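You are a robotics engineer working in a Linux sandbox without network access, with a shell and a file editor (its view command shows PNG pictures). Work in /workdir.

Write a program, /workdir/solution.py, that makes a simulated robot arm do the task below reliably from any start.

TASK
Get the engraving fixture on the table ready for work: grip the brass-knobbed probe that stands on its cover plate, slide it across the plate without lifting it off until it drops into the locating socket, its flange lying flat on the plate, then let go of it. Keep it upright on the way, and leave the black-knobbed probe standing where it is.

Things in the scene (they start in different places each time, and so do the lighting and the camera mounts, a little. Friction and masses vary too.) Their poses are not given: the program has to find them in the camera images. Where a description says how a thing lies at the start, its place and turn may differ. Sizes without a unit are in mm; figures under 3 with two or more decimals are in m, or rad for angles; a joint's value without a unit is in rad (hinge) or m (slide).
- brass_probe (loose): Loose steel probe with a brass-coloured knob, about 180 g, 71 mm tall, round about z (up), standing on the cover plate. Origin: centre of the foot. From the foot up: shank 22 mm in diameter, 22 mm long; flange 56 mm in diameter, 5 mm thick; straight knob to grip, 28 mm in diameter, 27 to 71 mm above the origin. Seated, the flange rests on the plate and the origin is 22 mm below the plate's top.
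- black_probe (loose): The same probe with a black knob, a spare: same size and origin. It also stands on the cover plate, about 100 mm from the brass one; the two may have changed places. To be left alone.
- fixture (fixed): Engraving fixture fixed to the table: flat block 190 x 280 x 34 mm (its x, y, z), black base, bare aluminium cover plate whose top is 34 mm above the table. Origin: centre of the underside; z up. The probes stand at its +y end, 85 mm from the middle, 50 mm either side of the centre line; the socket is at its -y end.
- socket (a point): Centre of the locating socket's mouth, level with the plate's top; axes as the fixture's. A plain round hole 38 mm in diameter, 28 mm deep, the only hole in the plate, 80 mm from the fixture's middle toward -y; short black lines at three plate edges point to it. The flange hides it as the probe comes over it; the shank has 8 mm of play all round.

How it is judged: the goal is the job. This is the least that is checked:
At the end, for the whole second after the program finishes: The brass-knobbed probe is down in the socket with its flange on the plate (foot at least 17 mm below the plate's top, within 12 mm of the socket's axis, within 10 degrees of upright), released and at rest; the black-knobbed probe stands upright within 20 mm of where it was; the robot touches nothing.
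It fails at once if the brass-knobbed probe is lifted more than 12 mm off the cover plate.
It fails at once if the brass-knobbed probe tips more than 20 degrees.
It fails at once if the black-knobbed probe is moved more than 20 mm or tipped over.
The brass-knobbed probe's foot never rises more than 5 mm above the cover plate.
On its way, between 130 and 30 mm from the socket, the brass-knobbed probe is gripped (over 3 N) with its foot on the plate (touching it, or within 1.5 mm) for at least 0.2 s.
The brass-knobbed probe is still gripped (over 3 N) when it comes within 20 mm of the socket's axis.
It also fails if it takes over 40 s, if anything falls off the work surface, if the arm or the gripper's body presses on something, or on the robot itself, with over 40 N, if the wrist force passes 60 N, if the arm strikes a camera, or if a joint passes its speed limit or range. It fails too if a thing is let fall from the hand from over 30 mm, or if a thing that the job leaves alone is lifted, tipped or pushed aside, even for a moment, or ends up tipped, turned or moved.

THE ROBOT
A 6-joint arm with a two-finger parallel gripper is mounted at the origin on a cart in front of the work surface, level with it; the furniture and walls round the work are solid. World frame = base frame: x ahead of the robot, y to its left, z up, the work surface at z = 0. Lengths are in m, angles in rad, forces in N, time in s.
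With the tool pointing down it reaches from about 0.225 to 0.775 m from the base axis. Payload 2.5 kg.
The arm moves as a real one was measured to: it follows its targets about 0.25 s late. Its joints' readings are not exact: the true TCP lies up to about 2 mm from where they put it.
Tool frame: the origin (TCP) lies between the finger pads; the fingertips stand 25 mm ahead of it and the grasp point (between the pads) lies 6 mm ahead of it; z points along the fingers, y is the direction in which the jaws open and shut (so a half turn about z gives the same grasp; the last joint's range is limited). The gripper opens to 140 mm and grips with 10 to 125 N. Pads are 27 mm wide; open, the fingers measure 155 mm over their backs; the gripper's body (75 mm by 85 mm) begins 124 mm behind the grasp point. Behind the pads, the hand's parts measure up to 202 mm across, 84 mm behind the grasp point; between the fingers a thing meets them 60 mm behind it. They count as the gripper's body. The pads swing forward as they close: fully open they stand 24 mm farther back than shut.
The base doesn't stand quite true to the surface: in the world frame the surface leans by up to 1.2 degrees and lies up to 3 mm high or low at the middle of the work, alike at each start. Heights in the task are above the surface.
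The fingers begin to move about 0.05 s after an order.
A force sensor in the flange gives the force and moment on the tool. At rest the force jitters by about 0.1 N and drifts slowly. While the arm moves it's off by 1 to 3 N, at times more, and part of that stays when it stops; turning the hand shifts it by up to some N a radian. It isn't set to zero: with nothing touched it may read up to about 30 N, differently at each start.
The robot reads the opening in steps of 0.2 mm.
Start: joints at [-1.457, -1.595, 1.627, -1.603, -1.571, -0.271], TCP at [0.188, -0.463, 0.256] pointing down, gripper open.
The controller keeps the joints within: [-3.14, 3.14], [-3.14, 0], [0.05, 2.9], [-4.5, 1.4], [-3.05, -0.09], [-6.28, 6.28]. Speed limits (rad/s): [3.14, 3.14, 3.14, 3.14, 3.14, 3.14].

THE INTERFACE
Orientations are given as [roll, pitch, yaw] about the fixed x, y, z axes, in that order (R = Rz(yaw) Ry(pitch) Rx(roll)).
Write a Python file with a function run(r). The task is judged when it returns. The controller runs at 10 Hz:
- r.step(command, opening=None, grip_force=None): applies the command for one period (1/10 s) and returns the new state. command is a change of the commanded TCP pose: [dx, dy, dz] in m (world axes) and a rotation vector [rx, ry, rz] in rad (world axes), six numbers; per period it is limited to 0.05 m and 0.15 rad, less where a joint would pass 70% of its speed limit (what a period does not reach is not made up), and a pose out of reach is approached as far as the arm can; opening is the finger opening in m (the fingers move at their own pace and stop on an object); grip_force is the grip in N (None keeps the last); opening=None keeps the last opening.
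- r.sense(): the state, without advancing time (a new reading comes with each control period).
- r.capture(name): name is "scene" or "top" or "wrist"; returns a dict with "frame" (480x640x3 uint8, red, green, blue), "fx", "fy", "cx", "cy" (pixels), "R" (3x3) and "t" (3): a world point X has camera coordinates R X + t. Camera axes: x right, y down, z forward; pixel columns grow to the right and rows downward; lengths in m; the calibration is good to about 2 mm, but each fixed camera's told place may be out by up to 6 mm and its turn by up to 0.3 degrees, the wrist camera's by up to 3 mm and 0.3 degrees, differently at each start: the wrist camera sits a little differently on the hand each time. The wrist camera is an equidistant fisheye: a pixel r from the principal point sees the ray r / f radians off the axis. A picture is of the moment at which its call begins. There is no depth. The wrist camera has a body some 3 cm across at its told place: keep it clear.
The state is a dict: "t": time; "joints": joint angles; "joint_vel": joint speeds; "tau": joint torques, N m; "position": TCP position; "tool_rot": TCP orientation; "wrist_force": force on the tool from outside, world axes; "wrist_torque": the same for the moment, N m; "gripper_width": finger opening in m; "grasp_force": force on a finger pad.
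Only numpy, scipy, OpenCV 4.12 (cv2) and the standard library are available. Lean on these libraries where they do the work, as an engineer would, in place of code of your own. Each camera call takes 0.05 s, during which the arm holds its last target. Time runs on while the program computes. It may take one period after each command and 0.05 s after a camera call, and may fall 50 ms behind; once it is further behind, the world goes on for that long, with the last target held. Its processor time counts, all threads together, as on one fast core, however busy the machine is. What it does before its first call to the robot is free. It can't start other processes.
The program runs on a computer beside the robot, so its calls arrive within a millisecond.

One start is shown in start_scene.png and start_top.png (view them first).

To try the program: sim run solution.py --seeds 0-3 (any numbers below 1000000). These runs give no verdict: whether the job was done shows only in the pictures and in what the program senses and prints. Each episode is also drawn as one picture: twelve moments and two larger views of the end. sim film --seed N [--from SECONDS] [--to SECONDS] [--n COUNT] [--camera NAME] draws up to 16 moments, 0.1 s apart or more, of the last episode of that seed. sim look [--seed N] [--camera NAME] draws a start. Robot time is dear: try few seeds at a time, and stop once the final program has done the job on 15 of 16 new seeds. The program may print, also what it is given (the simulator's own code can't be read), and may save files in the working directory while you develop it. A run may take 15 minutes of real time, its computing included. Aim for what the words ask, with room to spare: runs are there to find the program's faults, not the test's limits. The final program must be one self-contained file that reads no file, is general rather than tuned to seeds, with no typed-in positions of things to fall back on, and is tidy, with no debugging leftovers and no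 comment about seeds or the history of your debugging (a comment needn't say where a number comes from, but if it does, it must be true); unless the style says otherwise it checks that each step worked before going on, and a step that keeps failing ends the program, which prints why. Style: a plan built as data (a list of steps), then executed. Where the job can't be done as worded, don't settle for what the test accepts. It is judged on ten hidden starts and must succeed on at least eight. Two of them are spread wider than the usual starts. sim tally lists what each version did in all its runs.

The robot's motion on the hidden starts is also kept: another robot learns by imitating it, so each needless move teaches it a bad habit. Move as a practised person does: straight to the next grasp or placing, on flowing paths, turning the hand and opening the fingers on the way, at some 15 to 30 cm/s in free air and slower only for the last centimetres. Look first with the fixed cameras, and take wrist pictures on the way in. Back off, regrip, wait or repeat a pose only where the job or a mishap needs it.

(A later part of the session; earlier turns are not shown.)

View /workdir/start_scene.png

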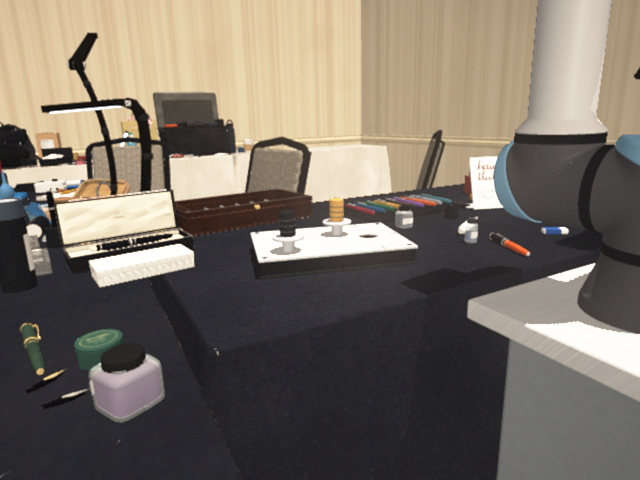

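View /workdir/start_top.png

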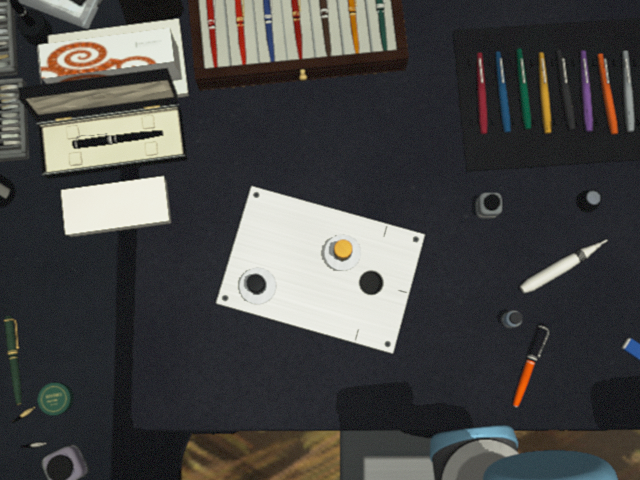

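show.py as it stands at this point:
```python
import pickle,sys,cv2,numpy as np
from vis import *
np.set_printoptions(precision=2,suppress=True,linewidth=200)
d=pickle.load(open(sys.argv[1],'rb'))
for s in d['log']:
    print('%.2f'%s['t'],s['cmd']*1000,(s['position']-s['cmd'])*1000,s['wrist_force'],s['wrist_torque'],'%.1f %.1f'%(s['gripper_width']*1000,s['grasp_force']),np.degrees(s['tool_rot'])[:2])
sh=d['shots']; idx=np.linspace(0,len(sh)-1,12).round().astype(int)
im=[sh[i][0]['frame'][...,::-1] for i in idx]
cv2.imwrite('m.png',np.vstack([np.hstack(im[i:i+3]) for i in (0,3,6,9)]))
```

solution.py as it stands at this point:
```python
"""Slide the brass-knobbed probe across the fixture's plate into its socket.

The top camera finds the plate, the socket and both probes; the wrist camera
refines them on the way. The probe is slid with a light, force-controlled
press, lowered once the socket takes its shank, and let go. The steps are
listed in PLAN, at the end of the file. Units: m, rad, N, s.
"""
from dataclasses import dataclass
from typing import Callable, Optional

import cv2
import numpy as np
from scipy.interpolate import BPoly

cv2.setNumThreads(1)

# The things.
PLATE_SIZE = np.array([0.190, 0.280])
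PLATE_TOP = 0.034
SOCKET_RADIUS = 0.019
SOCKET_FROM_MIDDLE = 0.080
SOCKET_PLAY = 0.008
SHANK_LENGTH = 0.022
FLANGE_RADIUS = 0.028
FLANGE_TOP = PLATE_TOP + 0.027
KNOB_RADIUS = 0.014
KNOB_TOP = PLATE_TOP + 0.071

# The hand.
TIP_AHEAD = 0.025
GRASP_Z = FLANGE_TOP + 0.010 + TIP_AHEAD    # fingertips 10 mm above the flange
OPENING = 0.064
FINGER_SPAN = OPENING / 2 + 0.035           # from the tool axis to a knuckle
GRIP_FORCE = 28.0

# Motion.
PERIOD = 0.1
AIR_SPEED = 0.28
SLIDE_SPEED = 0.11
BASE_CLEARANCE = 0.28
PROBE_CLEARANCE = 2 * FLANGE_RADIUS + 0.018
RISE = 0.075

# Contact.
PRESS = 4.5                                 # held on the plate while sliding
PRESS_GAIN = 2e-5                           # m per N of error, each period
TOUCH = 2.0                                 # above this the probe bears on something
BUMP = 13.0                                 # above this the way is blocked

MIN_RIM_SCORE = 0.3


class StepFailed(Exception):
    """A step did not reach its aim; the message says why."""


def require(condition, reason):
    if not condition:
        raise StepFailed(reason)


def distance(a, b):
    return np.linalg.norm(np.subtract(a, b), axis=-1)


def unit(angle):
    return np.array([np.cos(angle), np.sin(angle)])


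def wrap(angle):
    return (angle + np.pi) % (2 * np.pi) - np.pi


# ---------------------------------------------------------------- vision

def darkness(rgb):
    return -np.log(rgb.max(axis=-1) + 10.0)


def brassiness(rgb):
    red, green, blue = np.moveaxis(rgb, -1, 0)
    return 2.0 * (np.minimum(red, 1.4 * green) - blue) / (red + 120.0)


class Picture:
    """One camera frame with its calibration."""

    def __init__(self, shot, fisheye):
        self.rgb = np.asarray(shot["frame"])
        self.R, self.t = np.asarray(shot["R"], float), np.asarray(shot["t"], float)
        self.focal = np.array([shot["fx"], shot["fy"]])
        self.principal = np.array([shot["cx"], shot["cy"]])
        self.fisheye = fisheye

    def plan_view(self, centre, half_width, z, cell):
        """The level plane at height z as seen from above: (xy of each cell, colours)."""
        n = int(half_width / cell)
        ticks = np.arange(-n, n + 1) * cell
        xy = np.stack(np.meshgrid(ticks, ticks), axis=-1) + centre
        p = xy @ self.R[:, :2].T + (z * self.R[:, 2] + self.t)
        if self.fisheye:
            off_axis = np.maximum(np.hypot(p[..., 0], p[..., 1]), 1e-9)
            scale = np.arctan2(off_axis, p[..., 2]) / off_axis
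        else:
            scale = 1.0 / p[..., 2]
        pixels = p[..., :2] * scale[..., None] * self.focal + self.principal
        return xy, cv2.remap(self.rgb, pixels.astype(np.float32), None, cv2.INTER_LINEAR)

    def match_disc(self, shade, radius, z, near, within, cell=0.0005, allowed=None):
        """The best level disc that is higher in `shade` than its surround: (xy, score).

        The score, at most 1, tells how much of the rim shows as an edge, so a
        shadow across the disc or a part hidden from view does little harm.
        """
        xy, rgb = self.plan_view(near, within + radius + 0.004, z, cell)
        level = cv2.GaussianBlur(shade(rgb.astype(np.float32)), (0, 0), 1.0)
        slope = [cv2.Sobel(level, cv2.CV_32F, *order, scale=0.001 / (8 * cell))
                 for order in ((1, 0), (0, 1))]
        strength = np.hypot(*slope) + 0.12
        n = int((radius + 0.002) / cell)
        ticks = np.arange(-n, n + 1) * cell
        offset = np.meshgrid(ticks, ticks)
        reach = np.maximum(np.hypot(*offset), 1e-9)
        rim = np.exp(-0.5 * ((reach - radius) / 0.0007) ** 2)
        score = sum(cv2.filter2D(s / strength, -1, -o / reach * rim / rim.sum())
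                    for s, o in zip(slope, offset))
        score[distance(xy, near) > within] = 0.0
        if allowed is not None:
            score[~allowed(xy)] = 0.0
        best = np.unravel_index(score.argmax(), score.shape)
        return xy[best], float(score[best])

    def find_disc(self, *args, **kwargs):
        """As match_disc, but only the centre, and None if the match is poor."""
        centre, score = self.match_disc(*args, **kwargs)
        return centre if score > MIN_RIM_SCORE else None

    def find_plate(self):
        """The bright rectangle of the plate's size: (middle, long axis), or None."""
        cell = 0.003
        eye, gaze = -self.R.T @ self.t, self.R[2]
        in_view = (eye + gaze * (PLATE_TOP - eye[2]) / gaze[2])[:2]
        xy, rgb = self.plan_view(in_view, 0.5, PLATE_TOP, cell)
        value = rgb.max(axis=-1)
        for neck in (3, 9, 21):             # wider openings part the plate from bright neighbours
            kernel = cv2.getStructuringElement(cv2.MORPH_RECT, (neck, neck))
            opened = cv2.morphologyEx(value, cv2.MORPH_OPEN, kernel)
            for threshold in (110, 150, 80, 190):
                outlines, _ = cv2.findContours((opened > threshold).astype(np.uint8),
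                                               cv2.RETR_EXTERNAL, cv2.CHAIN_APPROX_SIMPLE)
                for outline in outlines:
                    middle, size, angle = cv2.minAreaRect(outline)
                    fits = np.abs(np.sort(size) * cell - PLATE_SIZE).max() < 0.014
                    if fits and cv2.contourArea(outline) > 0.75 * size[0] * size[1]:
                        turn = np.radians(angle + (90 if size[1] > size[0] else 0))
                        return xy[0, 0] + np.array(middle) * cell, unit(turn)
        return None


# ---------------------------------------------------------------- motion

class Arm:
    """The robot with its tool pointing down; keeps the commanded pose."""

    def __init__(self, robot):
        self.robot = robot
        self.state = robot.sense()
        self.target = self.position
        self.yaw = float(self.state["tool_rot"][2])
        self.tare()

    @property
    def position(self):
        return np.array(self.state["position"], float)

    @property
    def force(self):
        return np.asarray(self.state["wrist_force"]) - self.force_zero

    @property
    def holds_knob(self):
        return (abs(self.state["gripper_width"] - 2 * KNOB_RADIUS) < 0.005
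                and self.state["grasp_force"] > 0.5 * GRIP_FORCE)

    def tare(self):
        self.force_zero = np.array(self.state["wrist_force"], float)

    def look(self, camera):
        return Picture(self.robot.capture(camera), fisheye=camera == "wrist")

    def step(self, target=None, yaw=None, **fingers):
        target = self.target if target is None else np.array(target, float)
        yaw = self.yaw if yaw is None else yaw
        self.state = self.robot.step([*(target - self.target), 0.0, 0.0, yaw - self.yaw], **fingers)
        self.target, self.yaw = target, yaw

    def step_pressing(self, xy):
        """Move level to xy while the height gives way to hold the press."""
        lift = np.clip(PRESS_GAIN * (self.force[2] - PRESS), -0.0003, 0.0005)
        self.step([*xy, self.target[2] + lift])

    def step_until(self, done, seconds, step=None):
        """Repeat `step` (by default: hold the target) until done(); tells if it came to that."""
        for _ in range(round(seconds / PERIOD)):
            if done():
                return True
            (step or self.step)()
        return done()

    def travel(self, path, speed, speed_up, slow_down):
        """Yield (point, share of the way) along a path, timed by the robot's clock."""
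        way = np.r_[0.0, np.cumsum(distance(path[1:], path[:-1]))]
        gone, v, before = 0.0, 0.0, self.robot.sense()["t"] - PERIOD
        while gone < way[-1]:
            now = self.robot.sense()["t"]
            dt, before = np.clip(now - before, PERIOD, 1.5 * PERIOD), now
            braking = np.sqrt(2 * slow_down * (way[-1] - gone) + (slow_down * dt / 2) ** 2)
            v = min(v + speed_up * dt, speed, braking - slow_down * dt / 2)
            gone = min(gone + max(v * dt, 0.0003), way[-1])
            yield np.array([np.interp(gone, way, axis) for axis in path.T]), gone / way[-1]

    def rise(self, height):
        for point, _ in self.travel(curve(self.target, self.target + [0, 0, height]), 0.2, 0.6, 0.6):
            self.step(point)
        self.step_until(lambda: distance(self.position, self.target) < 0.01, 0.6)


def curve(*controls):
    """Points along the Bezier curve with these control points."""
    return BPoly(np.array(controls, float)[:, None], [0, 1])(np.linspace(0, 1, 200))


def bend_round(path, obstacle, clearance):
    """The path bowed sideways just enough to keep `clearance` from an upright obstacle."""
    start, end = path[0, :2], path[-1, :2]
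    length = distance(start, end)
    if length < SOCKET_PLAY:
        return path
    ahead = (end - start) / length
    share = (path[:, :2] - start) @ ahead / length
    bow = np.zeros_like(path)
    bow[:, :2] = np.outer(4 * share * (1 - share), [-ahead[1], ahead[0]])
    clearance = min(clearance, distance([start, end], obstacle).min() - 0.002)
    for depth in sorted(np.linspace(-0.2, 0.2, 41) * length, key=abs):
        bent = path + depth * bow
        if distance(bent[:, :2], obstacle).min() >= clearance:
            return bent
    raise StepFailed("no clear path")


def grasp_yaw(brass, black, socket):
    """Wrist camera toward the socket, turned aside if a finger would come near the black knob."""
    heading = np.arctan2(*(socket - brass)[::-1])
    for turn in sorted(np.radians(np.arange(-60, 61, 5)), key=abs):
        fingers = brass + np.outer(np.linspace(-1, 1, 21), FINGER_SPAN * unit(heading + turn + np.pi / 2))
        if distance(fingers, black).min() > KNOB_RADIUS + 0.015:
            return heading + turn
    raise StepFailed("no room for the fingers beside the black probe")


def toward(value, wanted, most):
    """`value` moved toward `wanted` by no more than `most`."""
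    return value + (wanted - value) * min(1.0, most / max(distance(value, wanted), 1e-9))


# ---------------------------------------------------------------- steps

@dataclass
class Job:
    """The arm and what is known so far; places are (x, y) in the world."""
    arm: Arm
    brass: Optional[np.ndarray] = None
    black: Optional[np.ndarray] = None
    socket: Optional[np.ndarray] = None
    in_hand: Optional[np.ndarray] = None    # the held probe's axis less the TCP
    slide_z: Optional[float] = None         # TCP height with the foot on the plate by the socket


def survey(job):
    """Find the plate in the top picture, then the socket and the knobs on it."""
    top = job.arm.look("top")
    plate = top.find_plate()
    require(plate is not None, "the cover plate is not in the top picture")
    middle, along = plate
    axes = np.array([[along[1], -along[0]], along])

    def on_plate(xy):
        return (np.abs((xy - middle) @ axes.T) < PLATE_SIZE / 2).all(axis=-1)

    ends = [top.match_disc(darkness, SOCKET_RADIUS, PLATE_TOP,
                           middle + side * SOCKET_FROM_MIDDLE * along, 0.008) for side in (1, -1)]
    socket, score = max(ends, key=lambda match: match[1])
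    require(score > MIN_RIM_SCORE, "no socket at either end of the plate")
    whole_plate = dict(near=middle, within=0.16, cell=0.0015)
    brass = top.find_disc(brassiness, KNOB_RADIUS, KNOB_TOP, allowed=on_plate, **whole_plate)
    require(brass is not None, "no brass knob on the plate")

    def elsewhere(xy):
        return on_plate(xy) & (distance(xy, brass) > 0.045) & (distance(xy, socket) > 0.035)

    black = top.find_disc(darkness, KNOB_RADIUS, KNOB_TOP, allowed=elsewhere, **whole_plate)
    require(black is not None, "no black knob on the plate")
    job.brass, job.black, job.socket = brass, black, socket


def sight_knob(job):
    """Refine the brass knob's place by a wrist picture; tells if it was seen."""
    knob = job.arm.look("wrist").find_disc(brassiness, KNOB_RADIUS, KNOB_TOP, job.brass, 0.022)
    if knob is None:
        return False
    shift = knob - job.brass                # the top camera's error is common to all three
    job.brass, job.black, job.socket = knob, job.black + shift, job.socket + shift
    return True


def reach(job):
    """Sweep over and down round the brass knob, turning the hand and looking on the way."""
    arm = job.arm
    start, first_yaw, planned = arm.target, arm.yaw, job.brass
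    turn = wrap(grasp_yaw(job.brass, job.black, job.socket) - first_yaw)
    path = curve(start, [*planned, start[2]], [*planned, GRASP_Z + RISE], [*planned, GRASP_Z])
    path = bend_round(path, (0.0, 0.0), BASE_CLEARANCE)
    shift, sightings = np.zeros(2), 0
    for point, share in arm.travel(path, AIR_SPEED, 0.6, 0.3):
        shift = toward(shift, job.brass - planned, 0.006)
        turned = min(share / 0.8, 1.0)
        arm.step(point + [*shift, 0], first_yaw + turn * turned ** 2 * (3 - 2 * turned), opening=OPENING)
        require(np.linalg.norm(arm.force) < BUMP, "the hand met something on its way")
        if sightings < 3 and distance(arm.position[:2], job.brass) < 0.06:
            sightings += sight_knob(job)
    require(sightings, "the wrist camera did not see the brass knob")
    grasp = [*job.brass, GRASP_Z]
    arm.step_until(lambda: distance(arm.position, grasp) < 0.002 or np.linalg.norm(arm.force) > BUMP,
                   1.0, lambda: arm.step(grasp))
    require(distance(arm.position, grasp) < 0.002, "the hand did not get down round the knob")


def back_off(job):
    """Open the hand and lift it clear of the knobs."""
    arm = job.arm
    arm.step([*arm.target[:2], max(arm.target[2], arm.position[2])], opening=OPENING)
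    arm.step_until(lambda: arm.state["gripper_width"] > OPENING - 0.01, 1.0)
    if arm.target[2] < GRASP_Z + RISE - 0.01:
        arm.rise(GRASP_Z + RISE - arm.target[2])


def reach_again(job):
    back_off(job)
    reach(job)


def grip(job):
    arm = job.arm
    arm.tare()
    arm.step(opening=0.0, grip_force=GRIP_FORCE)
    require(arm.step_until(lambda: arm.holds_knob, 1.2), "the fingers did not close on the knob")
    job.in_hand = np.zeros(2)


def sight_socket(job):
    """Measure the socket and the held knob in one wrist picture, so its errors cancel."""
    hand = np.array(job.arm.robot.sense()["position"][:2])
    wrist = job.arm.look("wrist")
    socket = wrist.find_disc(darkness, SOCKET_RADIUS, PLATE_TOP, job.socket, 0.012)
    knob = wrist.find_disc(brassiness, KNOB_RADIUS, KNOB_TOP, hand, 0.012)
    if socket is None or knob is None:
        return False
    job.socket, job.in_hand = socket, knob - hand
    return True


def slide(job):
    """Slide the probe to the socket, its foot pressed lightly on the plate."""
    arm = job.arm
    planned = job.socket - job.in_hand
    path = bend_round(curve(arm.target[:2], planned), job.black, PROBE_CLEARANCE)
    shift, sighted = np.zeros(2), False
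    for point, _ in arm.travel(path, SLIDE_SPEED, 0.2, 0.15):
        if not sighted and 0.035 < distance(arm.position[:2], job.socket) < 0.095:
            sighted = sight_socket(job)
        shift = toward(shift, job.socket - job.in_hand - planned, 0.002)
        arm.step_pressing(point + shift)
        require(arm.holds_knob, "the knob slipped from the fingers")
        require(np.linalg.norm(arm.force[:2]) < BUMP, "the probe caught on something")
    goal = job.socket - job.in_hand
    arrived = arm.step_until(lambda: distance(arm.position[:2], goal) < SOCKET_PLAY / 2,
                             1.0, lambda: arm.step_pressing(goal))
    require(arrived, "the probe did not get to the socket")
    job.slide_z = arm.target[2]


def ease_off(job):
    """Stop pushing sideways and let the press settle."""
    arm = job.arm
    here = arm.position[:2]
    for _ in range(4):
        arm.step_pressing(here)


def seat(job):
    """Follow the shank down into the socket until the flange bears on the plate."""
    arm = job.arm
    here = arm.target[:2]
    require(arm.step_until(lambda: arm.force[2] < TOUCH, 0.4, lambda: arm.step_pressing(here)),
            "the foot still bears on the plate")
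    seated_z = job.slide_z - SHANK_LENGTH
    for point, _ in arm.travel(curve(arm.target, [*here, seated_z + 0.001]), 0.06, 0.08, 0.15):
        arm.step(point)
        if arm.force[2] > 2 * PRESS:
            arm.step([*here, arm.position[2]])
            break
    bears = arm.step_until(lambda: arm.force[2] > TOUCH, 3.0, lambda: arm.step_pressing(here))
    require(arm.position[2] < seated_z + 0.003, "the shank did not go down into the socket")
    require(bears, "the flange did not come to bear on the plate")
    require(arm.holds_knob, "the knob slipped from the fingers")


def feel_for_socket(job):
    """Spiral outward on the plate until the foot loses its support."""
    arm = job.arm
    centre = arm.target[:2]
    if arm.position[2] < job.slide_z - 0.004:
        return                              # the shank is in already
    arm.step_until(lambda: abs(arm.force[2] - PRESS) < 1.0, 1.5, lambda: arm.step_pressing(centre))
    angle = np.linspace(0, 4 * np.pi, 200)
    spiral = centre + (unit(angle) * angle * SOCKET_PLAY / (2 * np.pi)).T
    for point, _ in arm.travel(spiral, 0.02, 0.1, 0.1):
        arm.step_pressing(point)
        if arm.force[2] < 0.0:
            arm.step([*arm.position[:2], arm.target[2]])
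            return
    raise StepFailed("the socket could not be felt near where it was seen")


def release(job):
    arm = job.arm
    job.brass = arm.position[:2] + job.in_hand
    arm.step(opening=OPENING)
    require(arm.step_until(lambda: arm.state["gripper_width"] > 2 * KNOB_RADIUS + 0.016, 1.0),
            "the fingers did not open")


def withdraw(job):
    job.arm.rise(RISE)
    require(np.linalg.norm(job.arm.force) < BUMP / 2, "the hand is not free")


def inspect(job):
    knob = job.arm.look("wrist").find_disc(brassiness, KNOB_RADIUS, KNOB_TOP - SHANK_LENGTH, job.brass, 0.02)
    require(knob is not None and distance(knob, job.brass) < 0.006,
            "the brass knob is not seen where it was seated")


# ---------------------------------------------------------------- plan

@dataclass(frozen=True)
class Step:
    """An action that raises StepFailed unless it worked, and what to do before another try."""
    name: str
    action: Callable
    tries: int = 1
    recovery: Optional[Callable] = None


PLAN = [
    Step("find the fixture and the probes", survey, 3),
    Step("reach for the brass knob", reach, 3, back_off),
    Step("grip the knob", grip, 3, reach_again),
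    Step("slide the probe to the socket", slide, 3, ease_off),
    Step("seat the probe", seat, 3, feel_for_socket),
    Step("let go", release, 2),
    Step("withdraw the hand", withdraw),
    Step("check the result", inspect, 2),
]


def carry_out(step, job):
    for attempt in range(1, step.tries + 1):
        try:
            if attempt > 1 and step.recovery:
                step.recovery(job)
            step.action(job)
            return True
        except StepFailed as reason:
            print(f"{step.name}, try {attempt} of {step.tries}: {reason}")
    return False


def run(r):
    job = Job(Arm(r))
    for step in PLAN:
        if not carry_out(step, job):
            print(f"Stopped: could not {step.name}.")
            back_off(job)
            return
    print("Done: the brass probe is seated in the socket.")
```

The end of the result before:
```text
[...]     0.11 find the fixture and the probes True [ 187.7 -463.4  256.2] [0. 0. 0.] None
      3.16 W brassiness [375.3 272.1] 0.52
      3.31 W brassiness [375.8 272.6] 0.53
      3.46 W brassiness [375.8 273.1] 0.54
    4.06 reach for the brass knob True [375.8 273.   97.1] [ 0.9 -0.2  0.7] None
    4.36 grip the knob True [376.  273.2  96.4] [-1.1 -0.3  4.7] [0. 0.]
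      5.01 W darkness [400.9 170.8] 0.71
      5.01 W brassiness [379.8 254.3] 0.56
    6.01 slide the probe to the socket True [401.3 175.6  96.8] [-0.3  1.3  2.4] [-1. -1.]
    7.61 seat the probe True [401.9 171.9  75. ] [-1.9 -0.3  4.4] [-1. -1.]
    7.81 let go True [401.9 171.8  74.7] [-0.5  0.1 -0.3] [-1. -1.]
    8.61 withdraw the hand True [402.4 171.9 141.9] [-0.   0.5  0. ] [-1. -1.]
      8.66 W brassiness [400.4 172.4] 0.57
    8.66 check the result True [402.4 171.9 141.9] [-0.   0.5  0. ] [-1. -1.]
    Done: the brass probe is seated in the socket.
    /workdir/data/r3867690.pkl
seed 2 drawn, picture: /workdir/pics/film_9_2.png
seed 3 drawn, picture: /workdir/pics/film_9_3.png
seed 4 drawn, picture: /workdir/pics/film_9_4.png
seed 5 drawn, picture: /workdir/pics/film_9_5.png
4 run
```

```bash
cd /workdir; cat > show.py <<'E'
import pickle,sys,numpy as np
np.set_printoptions(precision=1,suppress=True,linewidth=200)
for f in sys.argv[2:]:
  d=pickle.load(open(f,'rb')); print(f); z=None
  for s in d['log']:
    if s['step'].startswith('reach'): z=s['wrist_force']
    if s['t']>float(sys.argv[1]): print('%.2f'%s['t'],s['step'][:5],s['cmd']*1000,s['position']*1000,s['wrist_force']-z,'%.1f %.1f'%(s['gripper_width']*1000,s['grasp_force']))
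E
python3 show.py 2.9 data/r3871227.pkl data/r3867709.pkl data/r3867690.pkl
```

View /workdir/pics/film_9_4.png

```text
data/r3871227.pkl
2.91 reach [504.  193.8 210.4] [477.1 132.8 223.5] [0. 0. 0.] 64.1 0.0
3.01 reach [515.7 218.1 203.3] [489.  157.7 218.7] [0. 0. 0.] 64.1 0.0
3.11 reach [527.3 242.1 194.5] [500.9 182.5 212.9] [0. 0. 0.] 64.1 0.0
3.21 reach [538.1 264.6 183.6] [512.6 206.9 206. ] [0. 0. 0.] 64.1 0.0
3.31 reach [547.  283.2 171. ] [524.  230.8 197.5] [0. 0. 0.] 64.1 0.0
3.41 reach [553.8 297.2 156.6] [534.4 252.9 187.2] [0. 0. 0.] 64.1 0.0
3.51 reach [558.  305.9 141.3] [543.3 272.  175.1] [0. 0. 0.] 64.1 0.0
3.66 reach [554.5 310.7 120.3] [552.4 292.7 155.5] [0. 0. 0.] 64.1 0.0
3.81 reach [553.9 311.5 105.3] [554.7 304.  135.7] [0. 0. 0.] 64.1 0.0
3.96 reach [553.9 311.6  97. ] [554.5 309.  118.1] [0. 0. 0.] 64.1 0.0
4.06 reach [553.9 311.6  96. ] [554.3 310.4 109. ] [0. 0. 0.] 64.1 0.0
4.16 reach [553.9 311.6  96. ] [554.  311.  102.6] [0. 0. 0.] 64.1 0.0
4.26 reach [553.9 311.6  96. ] [554.  311.3  99.1] [0. 0. 0.] 64.1 0.0
4.36 reach [553.9 311.6  96. ] [553.9 311.5  97.4] [0. 0. 0.] 64.1 0.0
4.46 grip  [553.9 311.6  96. ] [553.9 311.5  96.6] [0.1 0.4 0.4] 54.1 0.0
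4.56 grip  [553.9 311.6  96. ] [554.  311.5  96.3] [ 5.3 -5.4  3.8] 29.1 2.4
4.66 grip  [553.9 311.6  96. ] [554.1 311.6  96.4] [-0.1  0.4  4. ] 26.5 29.0
4.76 slide [552.9 309.9  96. ] [554.1 311.6  96.4] [-0.   0.4  4.1] 26.5 29.0
4.86 slide [550.8 306.4  96. ] [553.9 311.2  96.4] [1.5 1.6 3.2] 26.5 28.9
4.96 slide [547.7 301.3  96. ] [552.9 309.6  96.4] [0.3 1.4 2.7] 26.5 28.9
5.06 slide [543.6 294.5  95.9] [551.  306.5  96.3] [0.3 1.4 2.1] 26.5 28.9
5.16 slide [538.5 285.9  95.9] [548.3 301.9  96.3] [0.3 1.2 2.3] 26.5 28.9
5.26 slide [532.8 276.5  95.8] [544.5 295.6  96.2] [1.1 1.5 1.9] 26.5 28.9
5.36 slide [527.1 267.   95.8] [539.9 287.9  96.2] [0.2 1.6 0.8] 26.5 28.9
5.46 slide [521.4 257.6  95.7] [534.8 279.3  96.1] [0.  0.5 0.1] 26.5 28.8
5.56 slide [515.8 248.2  95.6] [529.4 270.2  96. ] [-0.8  1.7  0.6] 26.5 28.8
5.66 slide [510.1 238.8  95.5] [523.8 261.   95.9] [-0.   0.6 -1. ] 26.5 28.8
5.76 slide [504.4 229.3  95.4] [518.2 251.6  95.8] [0.8 0.1 0.2] 26.5 28.7
5.91 slide [500.  221.5  95.3] [510.3 238.5  95.7] [ 0.3 -0.2  0. ] 26.5 28.7
6.01 slide [491.7 207.8  95.2] [505.9 231.2  95.6] [ 0.2  1.2 -0.5] 26.5 28.7
6.11 slide [486.5 199.   95.1] [500.5 222.1  95.5] [ 0.2  0.8 -0.3] 26.5 28.7
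6.21 slide [481.9 191.5  95.1] [494.7 212.3  95.4] [-0.2  0.7 -0.8] 26.5 28.7
6.31 slide [478.2 185.3  94.9] [489.3 203.3  95.3] [ 0.1  0.9 -0.9] 26.5 28.7
6.41 slide [475.2 180.4  94.8] [484.6 195.4  95.3] [-0.2  0.4 -0.3] 26.5 28.7
6.51 slide [473.1 176.7  94.7] [480.6 188.8  95.2] [0.1 0.3 1. ] 26.5 28.7
6.61 slide [471.6 174.4  94.7] [477.3 183.5  95.1] [0.  0.5 0.2] 26.5 28.8
6.71 slide [471.  173.4  94.6] [474.9 179.4  95. ] [1.2 0.8 0.5] 26.5 28.8
6.81 slide [471.  173.4  94.5] [473.1 176.6  94.9] [ 1.2  0.3 -1.4] 26.5 28.5
6.91 seat  [471.  173.4  93.7] [471.8 174.9  94.5] [-0.3  0.4 -2.3] 26.5 28.5
7.01 seat  [471.  173.4  92.1] [471.3 174.1  94.1] [ 0.1  0.2 -2.1] 26.5 28.5
7.11 seat  [471.  173.4  89.7] [471.1 173.7  93.3] [-0.1  0.2 -1.9] 26.5 28.5
7.21 seat  [471.  173.4  86.5] [471.  173.5  91.9] [-0.3  0.4 -1.9] 26.5 28.5
7.31 seat  [471.  173.4  82.5] [471.  173.4  89.8] [-0.2  0.1 -1.9] 26.5 28.5
7.41 seat  [471.  173.4  78. ] [470.9 173.4  86.8] [-0.2 -0.  -2. ] 26.5 28.5
7.51 seat  [471.  173.4  75. ] [470.9 173.4  83.3] [ 0.2 -0.  -2.8] 26.5 28.5
7.61 seat  [471.  173.4  73.5] [470.9 173.4  79.7] [ 0.3 -0.1 -1.6] 26.5 28.5
7.71 seat  [471.  173.4  73.4] [470.9 173.4  76.8] [-0.2 -0.1 -3. ] 26.5 28.5
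7.81 seat  [471.  173.4  73.2] [470.9 173.4  75. ] [-0.5  0.1 -2.6] 26.5 28.5
7.91 seat  [471.  173.4  73.1] [470.9 173.4  74. ] [-0.4 -0.1 -2.4] 26.5 28.5
8.01 seat  [471.  173.4  73. ] [470.9 173.4  73.4] [-0. -0. -2.] 26.5 28.5
8.11 seat  [471.  173.4  72.8] [470.9 173.4  73.1] [-0.4  0.1  0.1] 26.5 28.7
8.21 seat  [471.  173.4  72.7] [471.  173.4  73.1] [-1.2 -0.   1.9] 26.5 28.8
8.31 seat  [471.  173.4  72.7] [471.1 173.4  73.1] [-1.7  0.   3.9] 26.5 29.0
8.41 let g [471.  173.4  72.7] [471.1 173.4  72.9] [0.1 0.1 0.4] 36.5 0.0
8.51 let g [471.  173.4  72.7] [471.  173.4  72.8] [-0.1 -0.1  0. ] 61.4 0.0
8.61 withd [471.  173.4  78.7] [471.  173.4  72.8] [ 0.1 -0.2 -0.4] 64.1 0.0
8.71 withd [471.  173.4  90.7] [470.9 173.4  74.7] [ 0.  -0.1 -1.5] 64.1 0.0
8.81 withd [471.  173.4 108.7] [470.9 173.4  80.3] [ 0.1 -0.7 -0.7] 64.1 0.0
8.91 withd [471.  173.4 127.5] [471.1 173.4  90.7] [-0.7 -0.1 -0.8] 64.1 0.0
9.01 withd [471.  173.4 140.4] [471.4 173.4 105. ] [-1.5  0.3 -0.2] 64.1 0.0
9.11 withd [471.  173.4 147.2] [471.7 173.4 119.9] [-0.6 -0.4 -0.1] 64.1 0.0
9.21 withd [471.  173.4 147.7] [471.6 173.4 132.1] [ 0.6  0.1 -1. ] 64.1 0.0
9.31 withd [471.  173.4 147.7] [471.5 173.4 140. ] [0.1 0.1 0.2] 64.1 0.0
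data/r3867709.pkl
2.96 reach [517.1 114.  124.6] [504.8  99.  161.9] [0. 0. 0.] 64.1 0.0
3.11 reach [517.7 115.1 108.1] [512.2 108.8 141. ] [0. 0. 0.] 64.1 0.0
3.26 reach [518.2 115.2  98.2] [516.  112.9 122. ] [0. 0. 0.] 64.1 0.0
3.36 reach [518.2 115.2  96. ] [517.2 114.1 111.9] [0. 0. 0.] 64.1 0.0
3.46 reach [518.2 115.2  96. ] [517.7 114.7 104.4] [0. 0. 0.] 64.1 0.0
3.56 reach [518.2 115.2  96. ] [518.  114.9 100. ] [0. 0. 0.] 64.1 0.0
3.66 reach [518.2 115.2  96. ] [518.1 115.1  97.8] [0. 0. 0.] 64.1 0.0
3.76 grip  [518.2 115.2  96. ] [518.2 115.1  96.8] [-0.3 -0.1  0.5] 54.1 0.0
3.86 grip  [518.2 115.2  96. ] [518.2 115.2  96.4] [-0.3 -0.3  0.6] 29.1 0.0
3.96 grip  [518.2 115.2  96. ] [518.5 115.1  96.5] [-1.2 -0.6  5.7] 26.5 28.6
4.11 slide [518.  115.4  96. ] [518.5 115.1  96.5] [-1.8 -0.7  6.8] 26.5 28.8
4.21 slide [512.9 110.6  96.1] [518.4 115.   96.5] [ 0.2 -0.3  5.4] 26.5 28.7
4.31 slide [507.9 105.7  96.1] [516.8 113.8  96.4] [0.8 0.1 3.7] 26.5 28.6
4.41 slide [501.4  99.5  96.1] [513.5 110.8  96.4] [0.5 0.2 3.1] 26.5 28.6
4.51 slide [495.3  93.6  96. ] [508.8 106.4  96.3] [1.2 0.4 1.4] 26.5 28.5
4.61 slide [490.2  88.7  96. ] [503.4 101.1  96.2] [ 0.8 -0.   0.8] 26.5 28.4
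4.71 slide [486.3  84.9  95.9] [497.8  95.8  96.2] [ 0.7 -0.3  0. ] 26.5 28.4
4.81 slide [483.4  82.1  95.8] [492.9  91.1  96.1] [ 0.3 -1.   0.5] 26.5 28.3
4.91 slide [481.6  80.4  95.7] [488.7  87.1  96. ] [ 0.4 -0.3 -0.5] 26.5 28.3
5.01 slide [481.   79.8  95.6] [485.5  84.   95.9] [-0.2  0.1 -0.3] 26.5 28.3
5.11 slide [481.   79.8  95.5] [483.3  82.   95.8] [-0.6 -0.3 -2.1] 26.5 28.2
5.21 seat  [481.   79.8  94.7] [482.   80.8  95.5] [ 0.3 -0.4 -1.6] 26.5 28.2
5.31 seat  [481.   79.8  93.1] [481.4  80.3  95.2] [ 0.1 -0.6 -1.2] 26.5 28.2
5.41 seat  [481.   79.8  90.7] [481.1  80.   94.4] [ 0.  -0.3 -1.3] 26.5 28.2
5.51 seat  [481.   79.8  87.5] [481.   79.9  93. ] [ 0.1 -0.4 -1.1] 26.5 28.2
5.61 seat  [481.   79.8  83.5] [480.9  79.8  90.8] [ 0.1 -0.3 -1.3] 26.5 28.2
5.71 seat  [481.   79.8  79. ] [480.9  79.8  87.9] [ 0.2 -0.5 -0.5] 26.5 28.2
5.81 seat  [481.   79.8  76. ] [480.9  79.8  84.3] [ 0.1 -0.5 -0.8] 26.5 28.2
5.91 seat  [481.   79.8  74.5] [480.9  79.8  80.7] [-0.7 -0.6 -1.4] 26.5 28.2
6.01 seat  [481.   79.8  74.4] [480.8  79.8  77.9] [-0.1 -0.9 -1.8] 26.5 28.2
6.11 seat  [481.   79.8  74.3] [480.8  79.8  76. ] [-0.2 -0.7 -1.7] 26.5 28.2
6.21 seat  [481.   79.8  74.2] [480.8  79.8  75.1] [ 0.2 -0.5 -1.5] 26.5 28.2
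6.31 seat  [481.   79.8  74.1] [480.8  79.8  74.5] [-0.1 -1.  -1.2] 26.5 28.2
6.41 seat  [481.   79.8  73.9] [480.9  79.8  74.2] [ 0. -1. -1.] 26.5 28.2
6.51 seat  [481.   79.8  73.8] [480.8  79.8  74. ] [-0.1 -0.9 -1.1] 26.5 28.2
6.61 seat  [481.   79.8  73.7] [480.9  79.8  74. ] [-0.9 -0.8  1.4] 26.5 28.3
6.71 seat  [481.   79.8  73.7] [481.   79.8  73.9] [-1.2 -0.9  2.7] 26.5 28.4
6.81 let g [481.   79.8  73.7] [481.   79.8  73.8] [-0.3 -0.8  0.8] 36.5 0.0
6.91 let g [481.   79.8  73.7] [481.   79.8  73.7] [-0.2 -0.8  0.9] 61.4 0.0
7.01 withd [481.   79.8  79.7] [480.9  79.8  73.8] [ 0.1 -0.8  0.6] 64.1 0.0
7.11 withd [481.   79.8  91.7] [480.9  79.8  75.6] [-0.4 -0.7 -0.5] 64.1 0.0
7.21 withd [481.   79.8 109.7] [480.9  79.8  81.3] [-0.3 -1.1 -0.5] 64.1 0.0
7.31 withd [481.   79.8 128.5] [481.1  79.8  91.7] [ 1.1 -0.6  0.2] 64.1 0.0
7.41 withd [481.   79.8 141.3] [481.4  79.7 106. ] [ 0.  -0.8 -0.6] 64.1 0.0
7.51 withd [481.   79.8 148.2] [481.6  79.7 120.8] [-0.2 -0.8  0.9] 64.1 0.0
7.61 withd [481.   79.8 148.7] [481.6  79.7 133.1] [-0.  -0.3  1.4] 64.1 0.0
7.71 withd [481.   79.8 148.7] [481.4  79.7 141. ] [ 0.7 -0.6  1.4] 64.1 0.0
data/r3867690.pkl
2.91 reach [363.7 236.4 181.6] [351.4 176.  206. ] [0. 0. 0.] 64.1 0.0
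3.01 reach [368.2 254.5 167.8] [357.5 201.  196.7] [0. 0. 0.] 64.1 0.0
3.11 reach [371.4 267.2 152.4] [363.  223.7 185.4] [0. 0. 0.] 64.1 0.0
3.26 reach [374.6 270.3 129.4] [368.7 249.8 166.4] [0. 0. 0.] 64.1 0.0
3.41 reach [375.7 272.4 111.4] [372.5 263.1 145.8] [0. 0. 0.] 64.1 0.0
3.56 reach [375.8 273.1 100. ] [374.7 269.1 126.1] [0. 0. 0.] 64.1 0.0
3.66 reach [375.8 273.1  96.4] [375.4 271.1 115.1] [0. 0. 0.] 64.1 0.0
3.76 reach [375.8 273.1  96. ] [375.6 272.2 106.4] [0. 0. 0.] 64.1 0.0
3.86 reach [375.8 273.1  96. ] [375.7 272.7 101.2] [0. 0. 0.] 64.1 0.0
3.96 reach [375.8 273.1  96. ] [375.7 272.9  98.4] [0. 0. 0.] 64.1 0.0
4.06 reach [375.8 273.1  96. ] [375.8 273.   97.1] [0. 0. 0.] 64.1 0.0
4.16 grip  [375.8 273.1  96. ] [375.8 273.1  96.5] [-0.2 -0.1 -0.8] 54.1 0.0
4.26 grip  [375.8 273.1  96. ] [375.8 273.1  96.2] [6.2 2.4 3.2] 29.1 1.0
4.36 grip  [375.8 273.1  96. ] [376.  273.2  96.4] [-1.1 -0.3  4.7] 26.5 28.8
4.46 slide [376.3 271.2  96. ] [376.  273.1  96.4] [-1.3  0.2  5.1] 26.5 28.8
4.56 slide [377.2 267.3  96. ] [376.1 272.7  96.4] [-1.   1.6  4.4] 26.5 28.8
4.66 slide [378.7 261.5  96. ] [376.6 270.9  96.4] [-0.1  1.9  4.3] 26.5 28.8
4.76 slide [380.7 253.7  96. ] [377.5 267.5  96.4] [-0.8  2.7  4.6] 26.5 28.8
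4.86 slide [383.1 244.   96. ] [378.9 262.3  96.4] [-1.5  3.   5.4] 26.5 28.8
4.96 slide [385.8 233.4  96. ] [380.8 255.3  96.5] [-1.5  3.   5.3] 26.5 28.9
5.11 slide [388.3 224.7  96. ] [384.  243.   96.5] [-0.5  3.1  6.4] 26.5 29.0
5.21 slide [392.1 210.7  96.1] [386.  235.5  96.6] [-1.   2.3  7.7] 26.5 29.0
5.31 slide [394.6 200.8  96.1] [388.6 226.1  96.6] [-0.  2.  7.] 26.5 29.0
5.41 slide [396.7 192.3  96.2] [391.5 215.7  96.7] [-0.4  3.   7.6] 26.5 29.1
5.51 slide [398.5 185.3  96.3] [394.  205.9  96.8] [-1.3  2.3  8.5] 26.5 29.1
5.61 slide [399.9 179.7  96.3] [396.3 197.1  96.8] [-0.6  2.4  7.5] 26.5 29.1
5.71 slide [400.9 175.6  96.4] [398.1 189.6  96.9] [-0.6  2.   8.6] 26.5 29.1
5.81 slide [401.6 172.9  96.5] [399.6 183.5  96.9] [-0.9  1.4  7.6] 26.5 29.0
5.91 slide [401.9 171.8  96.5] [400.6 178.9  96.8] [-1.   2.   5.8] 26.5 28.9
6.01 slide [401.9 171.8  96.6] [401.3 175.6  96.8] [-0.3  1.3  2.4] 26.5 28.7
6.11 seat  [401.9 171.8  96.5] [401.3 173.5  96.4] [-0.2 -0.  -3.3] 26.5 28.2
6.21 seat  [401.9 171.8  95.7] [401.6 172.6  96.4] [-0.3  0.1 -3.1] 26.5 28.2
6.31 seat  [401.9 171.8  94.1] [401.7 172.2  96.1] [-0.2  0.3 -3.2] 26.5 28.2
6.41 seat  [401.9 171.8  91.7] [401.7 172.   95.4] [-0.1  0.3 -2.9] 26.5 28.2
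6.51 seat  [401.9 171.8  88.5] [401.7 171.9  93.9] [ 0.6  0.1 -3. ] 26.5 28.2
6.61 seat  [401.9 171.8  84.5] [401.8 171.9  91.8] [-0.1  0.1 -3.4] 26.5 28.2
6.71 seat  [401.9 171.8  80. ] [401.8 171.8  88.9] [ 0.1 -0.  -2.4] 26.5 28.2
6.81 seat  [401.9 171.8  77.1] [401.8 171.8  85.3] [-0.3  0.2 -2.5] 26.5 28.2
6.91 seat  [401.9 171.8  75.6] [401.7 171.8  81.7] [ 0.   0.3 -3.3] 26.5 28.2
7.01 seat  [401.9 171.8  75.4] [401.7 171.8  78.9] [-0.2  0.3 -3.2] 26.5 28.2
7.11 seat  [401.9 171.8  75.3] [401.7 171.8  77. ] [-0.4 -0.  -3.1] 26.5 28.2
7.21 seat  [401.9 171.8  75.1] [401.7 171.8  76. ] [-0.6 -0.  -2.8] 26.5 28.2
7.31 seat  [401.9 171.8  75. ] [401.7 171.8  75.5] [-0.5 -0.3 -3. ] 26.5 28.2
7.41 seat  [401.9 171.8  74.8] [401.7 171.8  75.2] [-0.3 -0.3 -2.9] 26.5 28.2
7.51 seat  [401.9 171.8  74.7] [401.8 171.8  75.1] [-1.3 -0.1  1.7] 26.5 28.6
7.61 seat  [401.9 171.8  74.6] [401.9 171.9  75. ] [-1.9 -0.3  4.4] 26.5 28.8
7.71 let g [401.9 171.8  74.6] [401.9 171.8  74.9] [-0.5 -0.3 -0.8] 36.3 0.0
7.81 let g [401.9 171.8  74.6] [401.9 171.8  74.7] [-0.5  0.1 -0.3] 61.2 0.0
7.91 withd [401.9 171.8  80.6] [401.8 171.8  74.7] [-0.3 -0.3 -0.9] 64.1 0.0
8.01 withd [401.9 171.8  92.6] [401.8 171.8  76.6] [ 0.2  0.5 -1.3] 64.1 0.0
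8.11 withd [401.9 171.8 110.6] [401.8 171.8  82.2] [ 0.4  0.  -1.8] 64.1 0.0
8.21 withd [401.9 171.8 129.4] [402.  171.8  92.7] [-0.3  0.1 -1.7] 64.1 0.0
8.31 withd [401.9 171.8 142.3] [402.3 171.9 106.9] [ 0.2  0.7 -0.9] 64.1 0.0
8.41 withd [401.9 171.8 149.1] [402.6 171.9 121.8] [ 0.2  0.7 -1.8] 64.1 0.0
8.51 withd [401.9 171.8 149.6] [402.6 171.9 134. ] [-0.5  0.2 -0.3] 64.1 0.0
8.61 withd [401.9 171.8 149.6] [402.4 171.9 141.9] [-0.   0.5  0. ] 64.1 0.0
```

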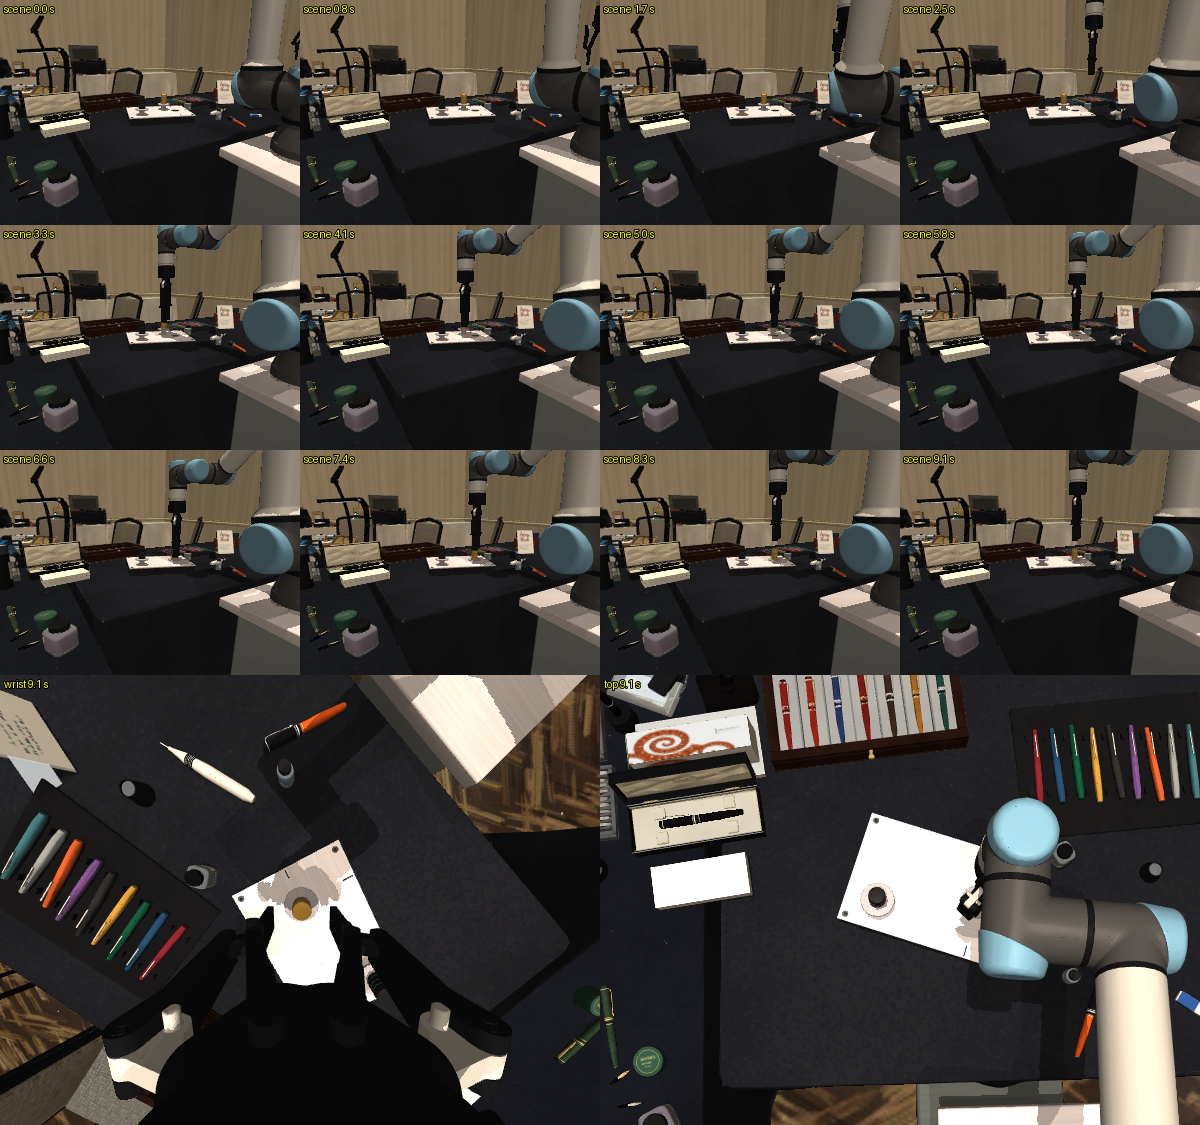

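```bash
cd /workdir; cat > model.py <<'E'
import numpy as np
def sim(L,slope,kp,ks,P,k,v=.11,seed=0):
    rng=np.random.default_rng(seed)
    s=0;vv=0;z=-4.5/k;sl=0;xa=0;za=z;F=4.5;q=[(0,z)];out=[]
    for i in range(60):
        vv=min(vv+.02,v,np.sqrt(2*.15*(L-s))); ds=min(vv*.1,L-s); s+=ds
        e=F+rng.normal()*.6-P
        sl=np.clip(sl+ks*e*ds,-.025,.025)
        z+=np.clip(kp*e,-3e-4,5e-4)+sl*ds
        q.append((s,z))
        for j in range(10):
            u=q[-2] if j<7 else q[-1]
            xa+=(u[0]-xa)*.075;za+=(u[1]-za)*.075
        F=max(k*(slope*xa-za),-1.8)
        if L-xa<.008:break
        out.append(F)
    return min(out),max(out)
for kp in (2e-5,2.5e-5,3e-5):
  for ks in (0,.02,.04,.06,.09):
    r=np.array([sim(L,sl,kp,ks,6,k,seed=s) for L in(.06,.12,.2) for sl in(-.02,-.01,0,.01,.02) for k in(1e4,1.4e4,2e4) for s in range(2)])
    print(kp,ks,r[:,0].min().round(1),(r[:,0]<-1.7).mean().round(2),np.percentile(r[:,0],20).round(1),r[:,1].max().round(1))
E
python3 model.py
```

```text
2e-05 0 -1.8 0.18 -0.4 18.2
2e-05 0.02 -1.8 0.16 0.8 16.3
2e-05 0.04 -1.8 0.07 1.6 15.1
2e-05 0.06 -1.2 0.0 1.7 14.5
2e-05 0.09 -0.0 0.0 1.3 13.7
2.5e-05 0 -1.8 0.16 0.4 16.2
2.5e-05 0.02 -1.8 0.09 1.4 14.9
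2.5e-05 0.04 -1.4 0.0 2.0 14.2
2.5e-05 0.06 -0.5 0.0 1.8 13.6
2.5e-05 0.09 0.6 0.0 1.8 13.0
3e-05 0 -1.8 0.11 1.0 14.8
3e-05 0.02 -1.7 0.02 1.8 13.9
3e-05 0.04 -0.6 0.0 2.3 13.3
3e-05 0.06 0.1 0.0 2.8 12.9
3e-05 0.09 1.0 0.0 2.0 12.6
```

```bash
cd /workdir; python3 - <<'E'
s=open('solution.py').read()
def rep(a,b):
    global s
    assert s.count(a)==1,a
    s=s.replace(a,b)
rep("GRIP_FORCE = 28.0","GRIP_FORCE = 38.0")
rep("""PRESS = 4.5                                 # held on the plate while sliding
PRESS_GAIN = 2e-5                           # m per N of error, each period
TOUCH = 2.0                                 # above this the probe bears on something
BUMP = 13.0  ""","""PRESS = 5.5                                 # held on the plate while sliding
PRESS_GAIN = 2.5e-5                         # m per N of error, each period
SLOPE_GAIN = 0.07                           # change of slope per N of error and m slid
MAX_SLOPE = 0.025
TOUCH = 2.5                                 # above this the probe bears on something
BUMP = 15.0  """)
rep('''    def step_pressing(self, xy):
        """Move level to xy while the height gives way to hold the press."""
        lift = np.clip(PRESS_GAIN * (self.force[2] - PRESS), -0.0003, 0.0005)
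''','''    def step_pressing(self, xy, climb=0.0):
        """Move to xy and up by `climb`, while the height gives way to hold the press."""
        lift = climb + np.clip(PRESS_GAIN * (self.force[2] - PRESS), -0.0003, 0.0005)
''')
rep('''"the hand met something on its way")
''','''"the hand met something on its way")
        if arm.position[2] - TIP_AHEAD > KNOB_TOP + 0.015:
            arm.tare()                      # the sensor's zero wanders as the hand turns
''')
rep('''    shift, sighted = np.zeros(2), False
    for point, _ in arm.travel(path, SLIDE_SPEED, 0.2, 0.15):
        if not sighted and 0.035 < distance(arm.position[:2], job.socket) < 0.095:
            sighted = sight_socket(job)
        shift = toward(shift, job.socket - job.in_hand - planned, 0.002)
        arm.step_pressing(point + shift)
        require(arm.holds_knob, "the knob slipped from the fingers")
        require(np.linalg.norm(arm.force[:2]) < BUMP, "the probe caught on something")
''','''    shift, sighted = np.zeros(2), False
    slope = 0.0                             # of the plate along the way, learnt from the press
    for point, _ in arm.travel(path, SLIDE_SPEED, 0.2, 0.15):
        shift = toward(shift, job.socket - job.in_hand - planned, 0.0015)
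        stride = distance(point + shift, arm.target[:2])
        slope = np.clip(slope + SLOPE_GAIN * (arm.force[2] - PRESS) * stride, -MAX_SLOPE, MAX_SLOPE)
        arm.step_pressing(point + shift, slope * stride)
        require(arm.holds_knob, "the knob slipped from the fingers")
        require(np.linalg.norm(arm.force[:2]) < BUMP, "the probe caught on something")
        if not sighted and 0.035 < distance(arm.position[:2], job.socket) < 0.095:
            sighted = sight_socket(job)
''')
rep('''"""Spiral outward on the plate until the foot loses its support."""''','''"""Spiral outward on the plate until the foot loses its support or meets the socket's wall."""''')
rep("if arm.force[2] < 0.0:","if arm.force[2] < 0.0 or np.linalg.norm(arm.force[:2]) > BUMP / 2:")
rep("arm.travel(spiral, 0.02, 0.1, 0.1)","arm.travel(spiral, 0.015, 0.1, 0.1)")
open('solution.py','w').write(s)
E
cat solution.py wrap.txt > dev.py; sim run dev.py --seeds 0,2,6,7 | grep -v ' T '
cat solution.py wrap.txt > fault.py; cat >> fault.py <<'E'
_ss=sight_socket
def sight_socket(job):
    ok=_ss(job)
    if ok: job.socket=job.socket+[0.011,0.004]
    return ok
E
sim run fault.py --seeds 3| grep -v ' T '
```

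```text
seed 0: ran (9.55 s, 0.05 s of it while the program computed)
  peaks (forces smoothed over 0.04 s; joint_speed as a share of its limit): {'wrist_N': 5.42, 'joint_speed': 0.49}
  printed:
    0.10 find the fixture and the probes True [ 187.7 -463.4  256.2] [0. 0. 0.] None
      3.25 W brassiness [604.1 214.7] 0.56
      3.40 W brassiness [604.6 214.7] 0.58
      3.55 W brassiness [604.6 215.2] 0.57
    4.15 reach for the brass knob True [604.6 215.1  97.2] [-0.7 -0.7  0.8] None
    4.45 grip the knob True [604.8 215.2  96.4] [-0.1 -0.1  3.3] [0. 0.]
      4.60 W darkness [529.1 170.2] 0.74
      4.60 W brassiness [604.3 216.2] 0.56
    6.00 slide the probe to the socket True [531.3 170.2  94.1] [ 0.7  0.3 -1.6] [-0.5  1. ]
    7.20 seat the probe True [529.7 169.2  73. ] [-1.5 -0.2  4.5] [-0.5  1. ]
    7.40 let go True [529.6 169.2  72.4] [ 0.1 -0.3  0.3] [-0.5  1. ]
    8.20 withdraw the hand True [530.1 169.3 139.6] [-0.5  0.   0.5] [-0.5  1. ]
      8.25 W brassiness [529.2 170.2] 0.58
    8.25 check the result True [530.1 169.3 139.6] [-0.5  0.   0.5] [-0.5  1. ]
    Done: the brass probe is seated in the socket.
    /workdir/data/r3942787.pkl
seed 2: ran (10.46 s, 0.06 s of it while the program computed)
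  peaks (forces smoothed over 0.04 s; joint_speed as a share of its limit): {'wrist_N': 9.29, 'joint_speed': 0.44}
  printed:
    0.11 find the fixture and the probes True [ 187.7 -463.4  256.2] [0. 0. 0.] None
      3.56 W brassiness [553.9 311.6] 0.57
      3.71 W brassiness [553.9 311.6] 0.58
      3.86 W brassiness [553.9 311.6] 0.58
    4.36 reach for the brass knob True [553.9 311.5  97.4] [0.2 0.2 0.3] None
    4.66 grip the knob True [554.1 311.7  96.5] [-0.1  0.6  4.3] [0. 0.]
      5.81 W darkness [470.  172.9] 0.70
      5.81 W brassiness [517.5 251.8] 0.59
    6.91 slide the probe to the socket True [471.8 174.4  94.1] [-0.4  0.4 -2.4] [-1.  0.]
    8.11 seat the probe True [471.  172.9  73.1] [-1.4  0.1  4.5] [-1.  0.]
    8.31 let go True [471.  172.9  72.5] [-0.3  0.3  0. ] [-1.  0.]
    9.11 withdraw the hand True [471.5 172.9 139.6] [-0.5 -0.1  0.1] [-1.  0.]
      9.16 W brassiness [470.5 173.9] 0.60
    9.16 check the result True [471.5 172.9 139.6] [-0.5 -0.1  0.1] [-1.  0.]
    Done: the brass probe is seated in the socket.
    /workdir/data/r3942727.pkl
seed 6: ran (9.16 s, 0.06 s of it while the program computed)
  peaks (forces smoothed over 0.04 s; joint_speed as a share of its limit): {'wrist_N': 7.67, 'joint_speed': 0.46}
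  printed:
    0.11 find the fixture and the probes True [ 187.7 -463.4  256.2] [0. 0. 0.] None
      2.96 W brassiness [469.2 174.5] 0.58
      3.11 W brassiness [469.7 175. ] 0.60
      3.26 W brassiness [469.7 175. ] 0.59
    3.76 reach for the brass knob True [469.7 174.8  97.9] [-0.7 -1.1 -0.6] None
    4.06 grip the knob True [470.  175.   96.5] [-1.2  0.5  6.3] [0. 0.]
      4.21 W darkness [420.8 111.4] 0.75
      4.21 W brassiness [469.  175.5] 0.59
    5.51 slide the probe to the socket True [423.3 113.   95. ] [ 0.2  0.2 -1.5] [-1.   0.5]
    6.81 seat the probe True [421.9 110.9  73.7] [-1.4  0.5  6.8] [-1.   0.5]
    7.01 let go True [421.8 110.9  73.2] [-0.1  0.4  0.1] [-1.   0.5]
    7.81 withdraw the hand True [422.3 110.9 140.3] [0.2 0.5 0.2] [-1.   0.5]
      7.86 W brassiness [420.9 111.9] 0.60
    7.86 check the result True [422.3 110.9 140.3] [0.2 0.5 0.2] [-1.   0.5]
    Done: the brass probe is seated in the socket.
    /workdir/data/r3943669.pkl
seed 7: ran (9.96 s, 0.06 s of it while the program computed)
  peaks (forces smoothed over 0.04 s; joint_speed as a share of its limit): {'wrist_N': 7.23, 'joint_speed': 0.42}
  printed:
    0.11 find the fixture and the probes True [ 187.7 -463.4  256.2] [0. 0. 0.] None
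      3.46 W brassiness [604.9 270.3] 0.52
      3.61 W brassiness [605.4 270.3] 0.55
      3.76 W brassiness [605.4 270.3] 0.54
    4.36 reach for the brass knob True [605.3 270.2  96.9] [-0.3 -2.5  0.2] None
    4.66 grip the knob True [605.6 270.3  96.4] [ 0.1 -0.1  2.3] [0. 0.]
      5.31 W darkness [536.  185.2] 0.75
      5.31 W brassiness [593.8 255.3] 0.54
    6.41 slide the probe to the socket True [537.3 187.2  94.1] [ 0.  -0.3 -2.3] [ 0.  -0.5]
    7.61 seat the probe True [536.1 185.7  73.2] [-1.7  0.2  4.8] [ 0.  -0.5]
    7.81 let go True [536.  185.7  72.5] [0.1 0.2 0.1] [ 0.  -0.5]
    8.61 withdraw the hand True [536.4 185.7 139.6] [ 0.1 -0.   0. ] [ 0.  -0.5]
      8.66 W brassiness [536.1 186.2] 0.55
    8.66 check the result True [536.4 185.7 139.6] [ 0.1 -0.   0. ] [ 0.  -0.5]
    Done: the brass probe is seated in the socket.
    /workdir/data/r3944336.pkl
seed 0 drawn, picture: /workdir/pics/film_13_0.png
seed 2 drawn, picture: /workdir/pics/film_13_2.png
seed 6 drawn, picture: /workdir/pics/film_13_6.png
seed 7 drawn, picture: /workdir/pics/film_13_7.png
4 run
seed 3: ran (14.05 s, 0.05 s of it while the program computed)
  peaks (forces smoothed over 0.04 s; joint_speed as a share of its limit): {'wrist_N': 9.11, 'joint_speed': 0.38}
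  printed:
    0.10 find the fixture and the probes True [ 187.7 -463.4  256.2] [0. 0. 0.] None
      3.05 W brassiness [573.1 160.1] 0.57
      3.20 W brassiness [573.1 159.1] 0.52
      3.35 W brassiness [573.1 159.1] 0.53
    3.95 reach for the brass knob True [573.  159.1  96.9] [ 0.8 -0.6 -0.3] None
    4.25 grip the knob True [573.3 159.2  96.4] [-0.6  0.4  4.1] [0. 0.]
      4.40 W darkness [539.1  84.3] 0.72
      4.40 W brassiness [572.8 159.1] 0.54
    5.70 slide the probe to the socket True [552.2  91.3  96. ] [0.2 2.1 7.1] [-0.5  0. ]
    seat the probe, try 1 of 3: the foot still bears on the plate
    11.70 seat the probe True [539.3  89.7  73.9] [-2.1 -0.1  4.5] [-0.5  0. ]
    11.90 let go True [539.2  89.7  73.4] [-0.5 -0.3 -0.1] [-0.5  0. ]
    12.70 withdraw the hand True [539.7  89.7 140.6] [-0.4  0.3 -0. ] [-0.5  0. ]
      12.75 W brassiness [538.8  90.7] 0.54
    12.75 check the result True [539.7  89.7 140.6] [-0.4  0.3 -0. ] [-0.5  0. ]
    Done: the brass probe is seated in the socket.
    /workdir/data/r3965415.pkl
seed 3 drawn, picture: /workdir/pics/film_14_3.png
1 run
```

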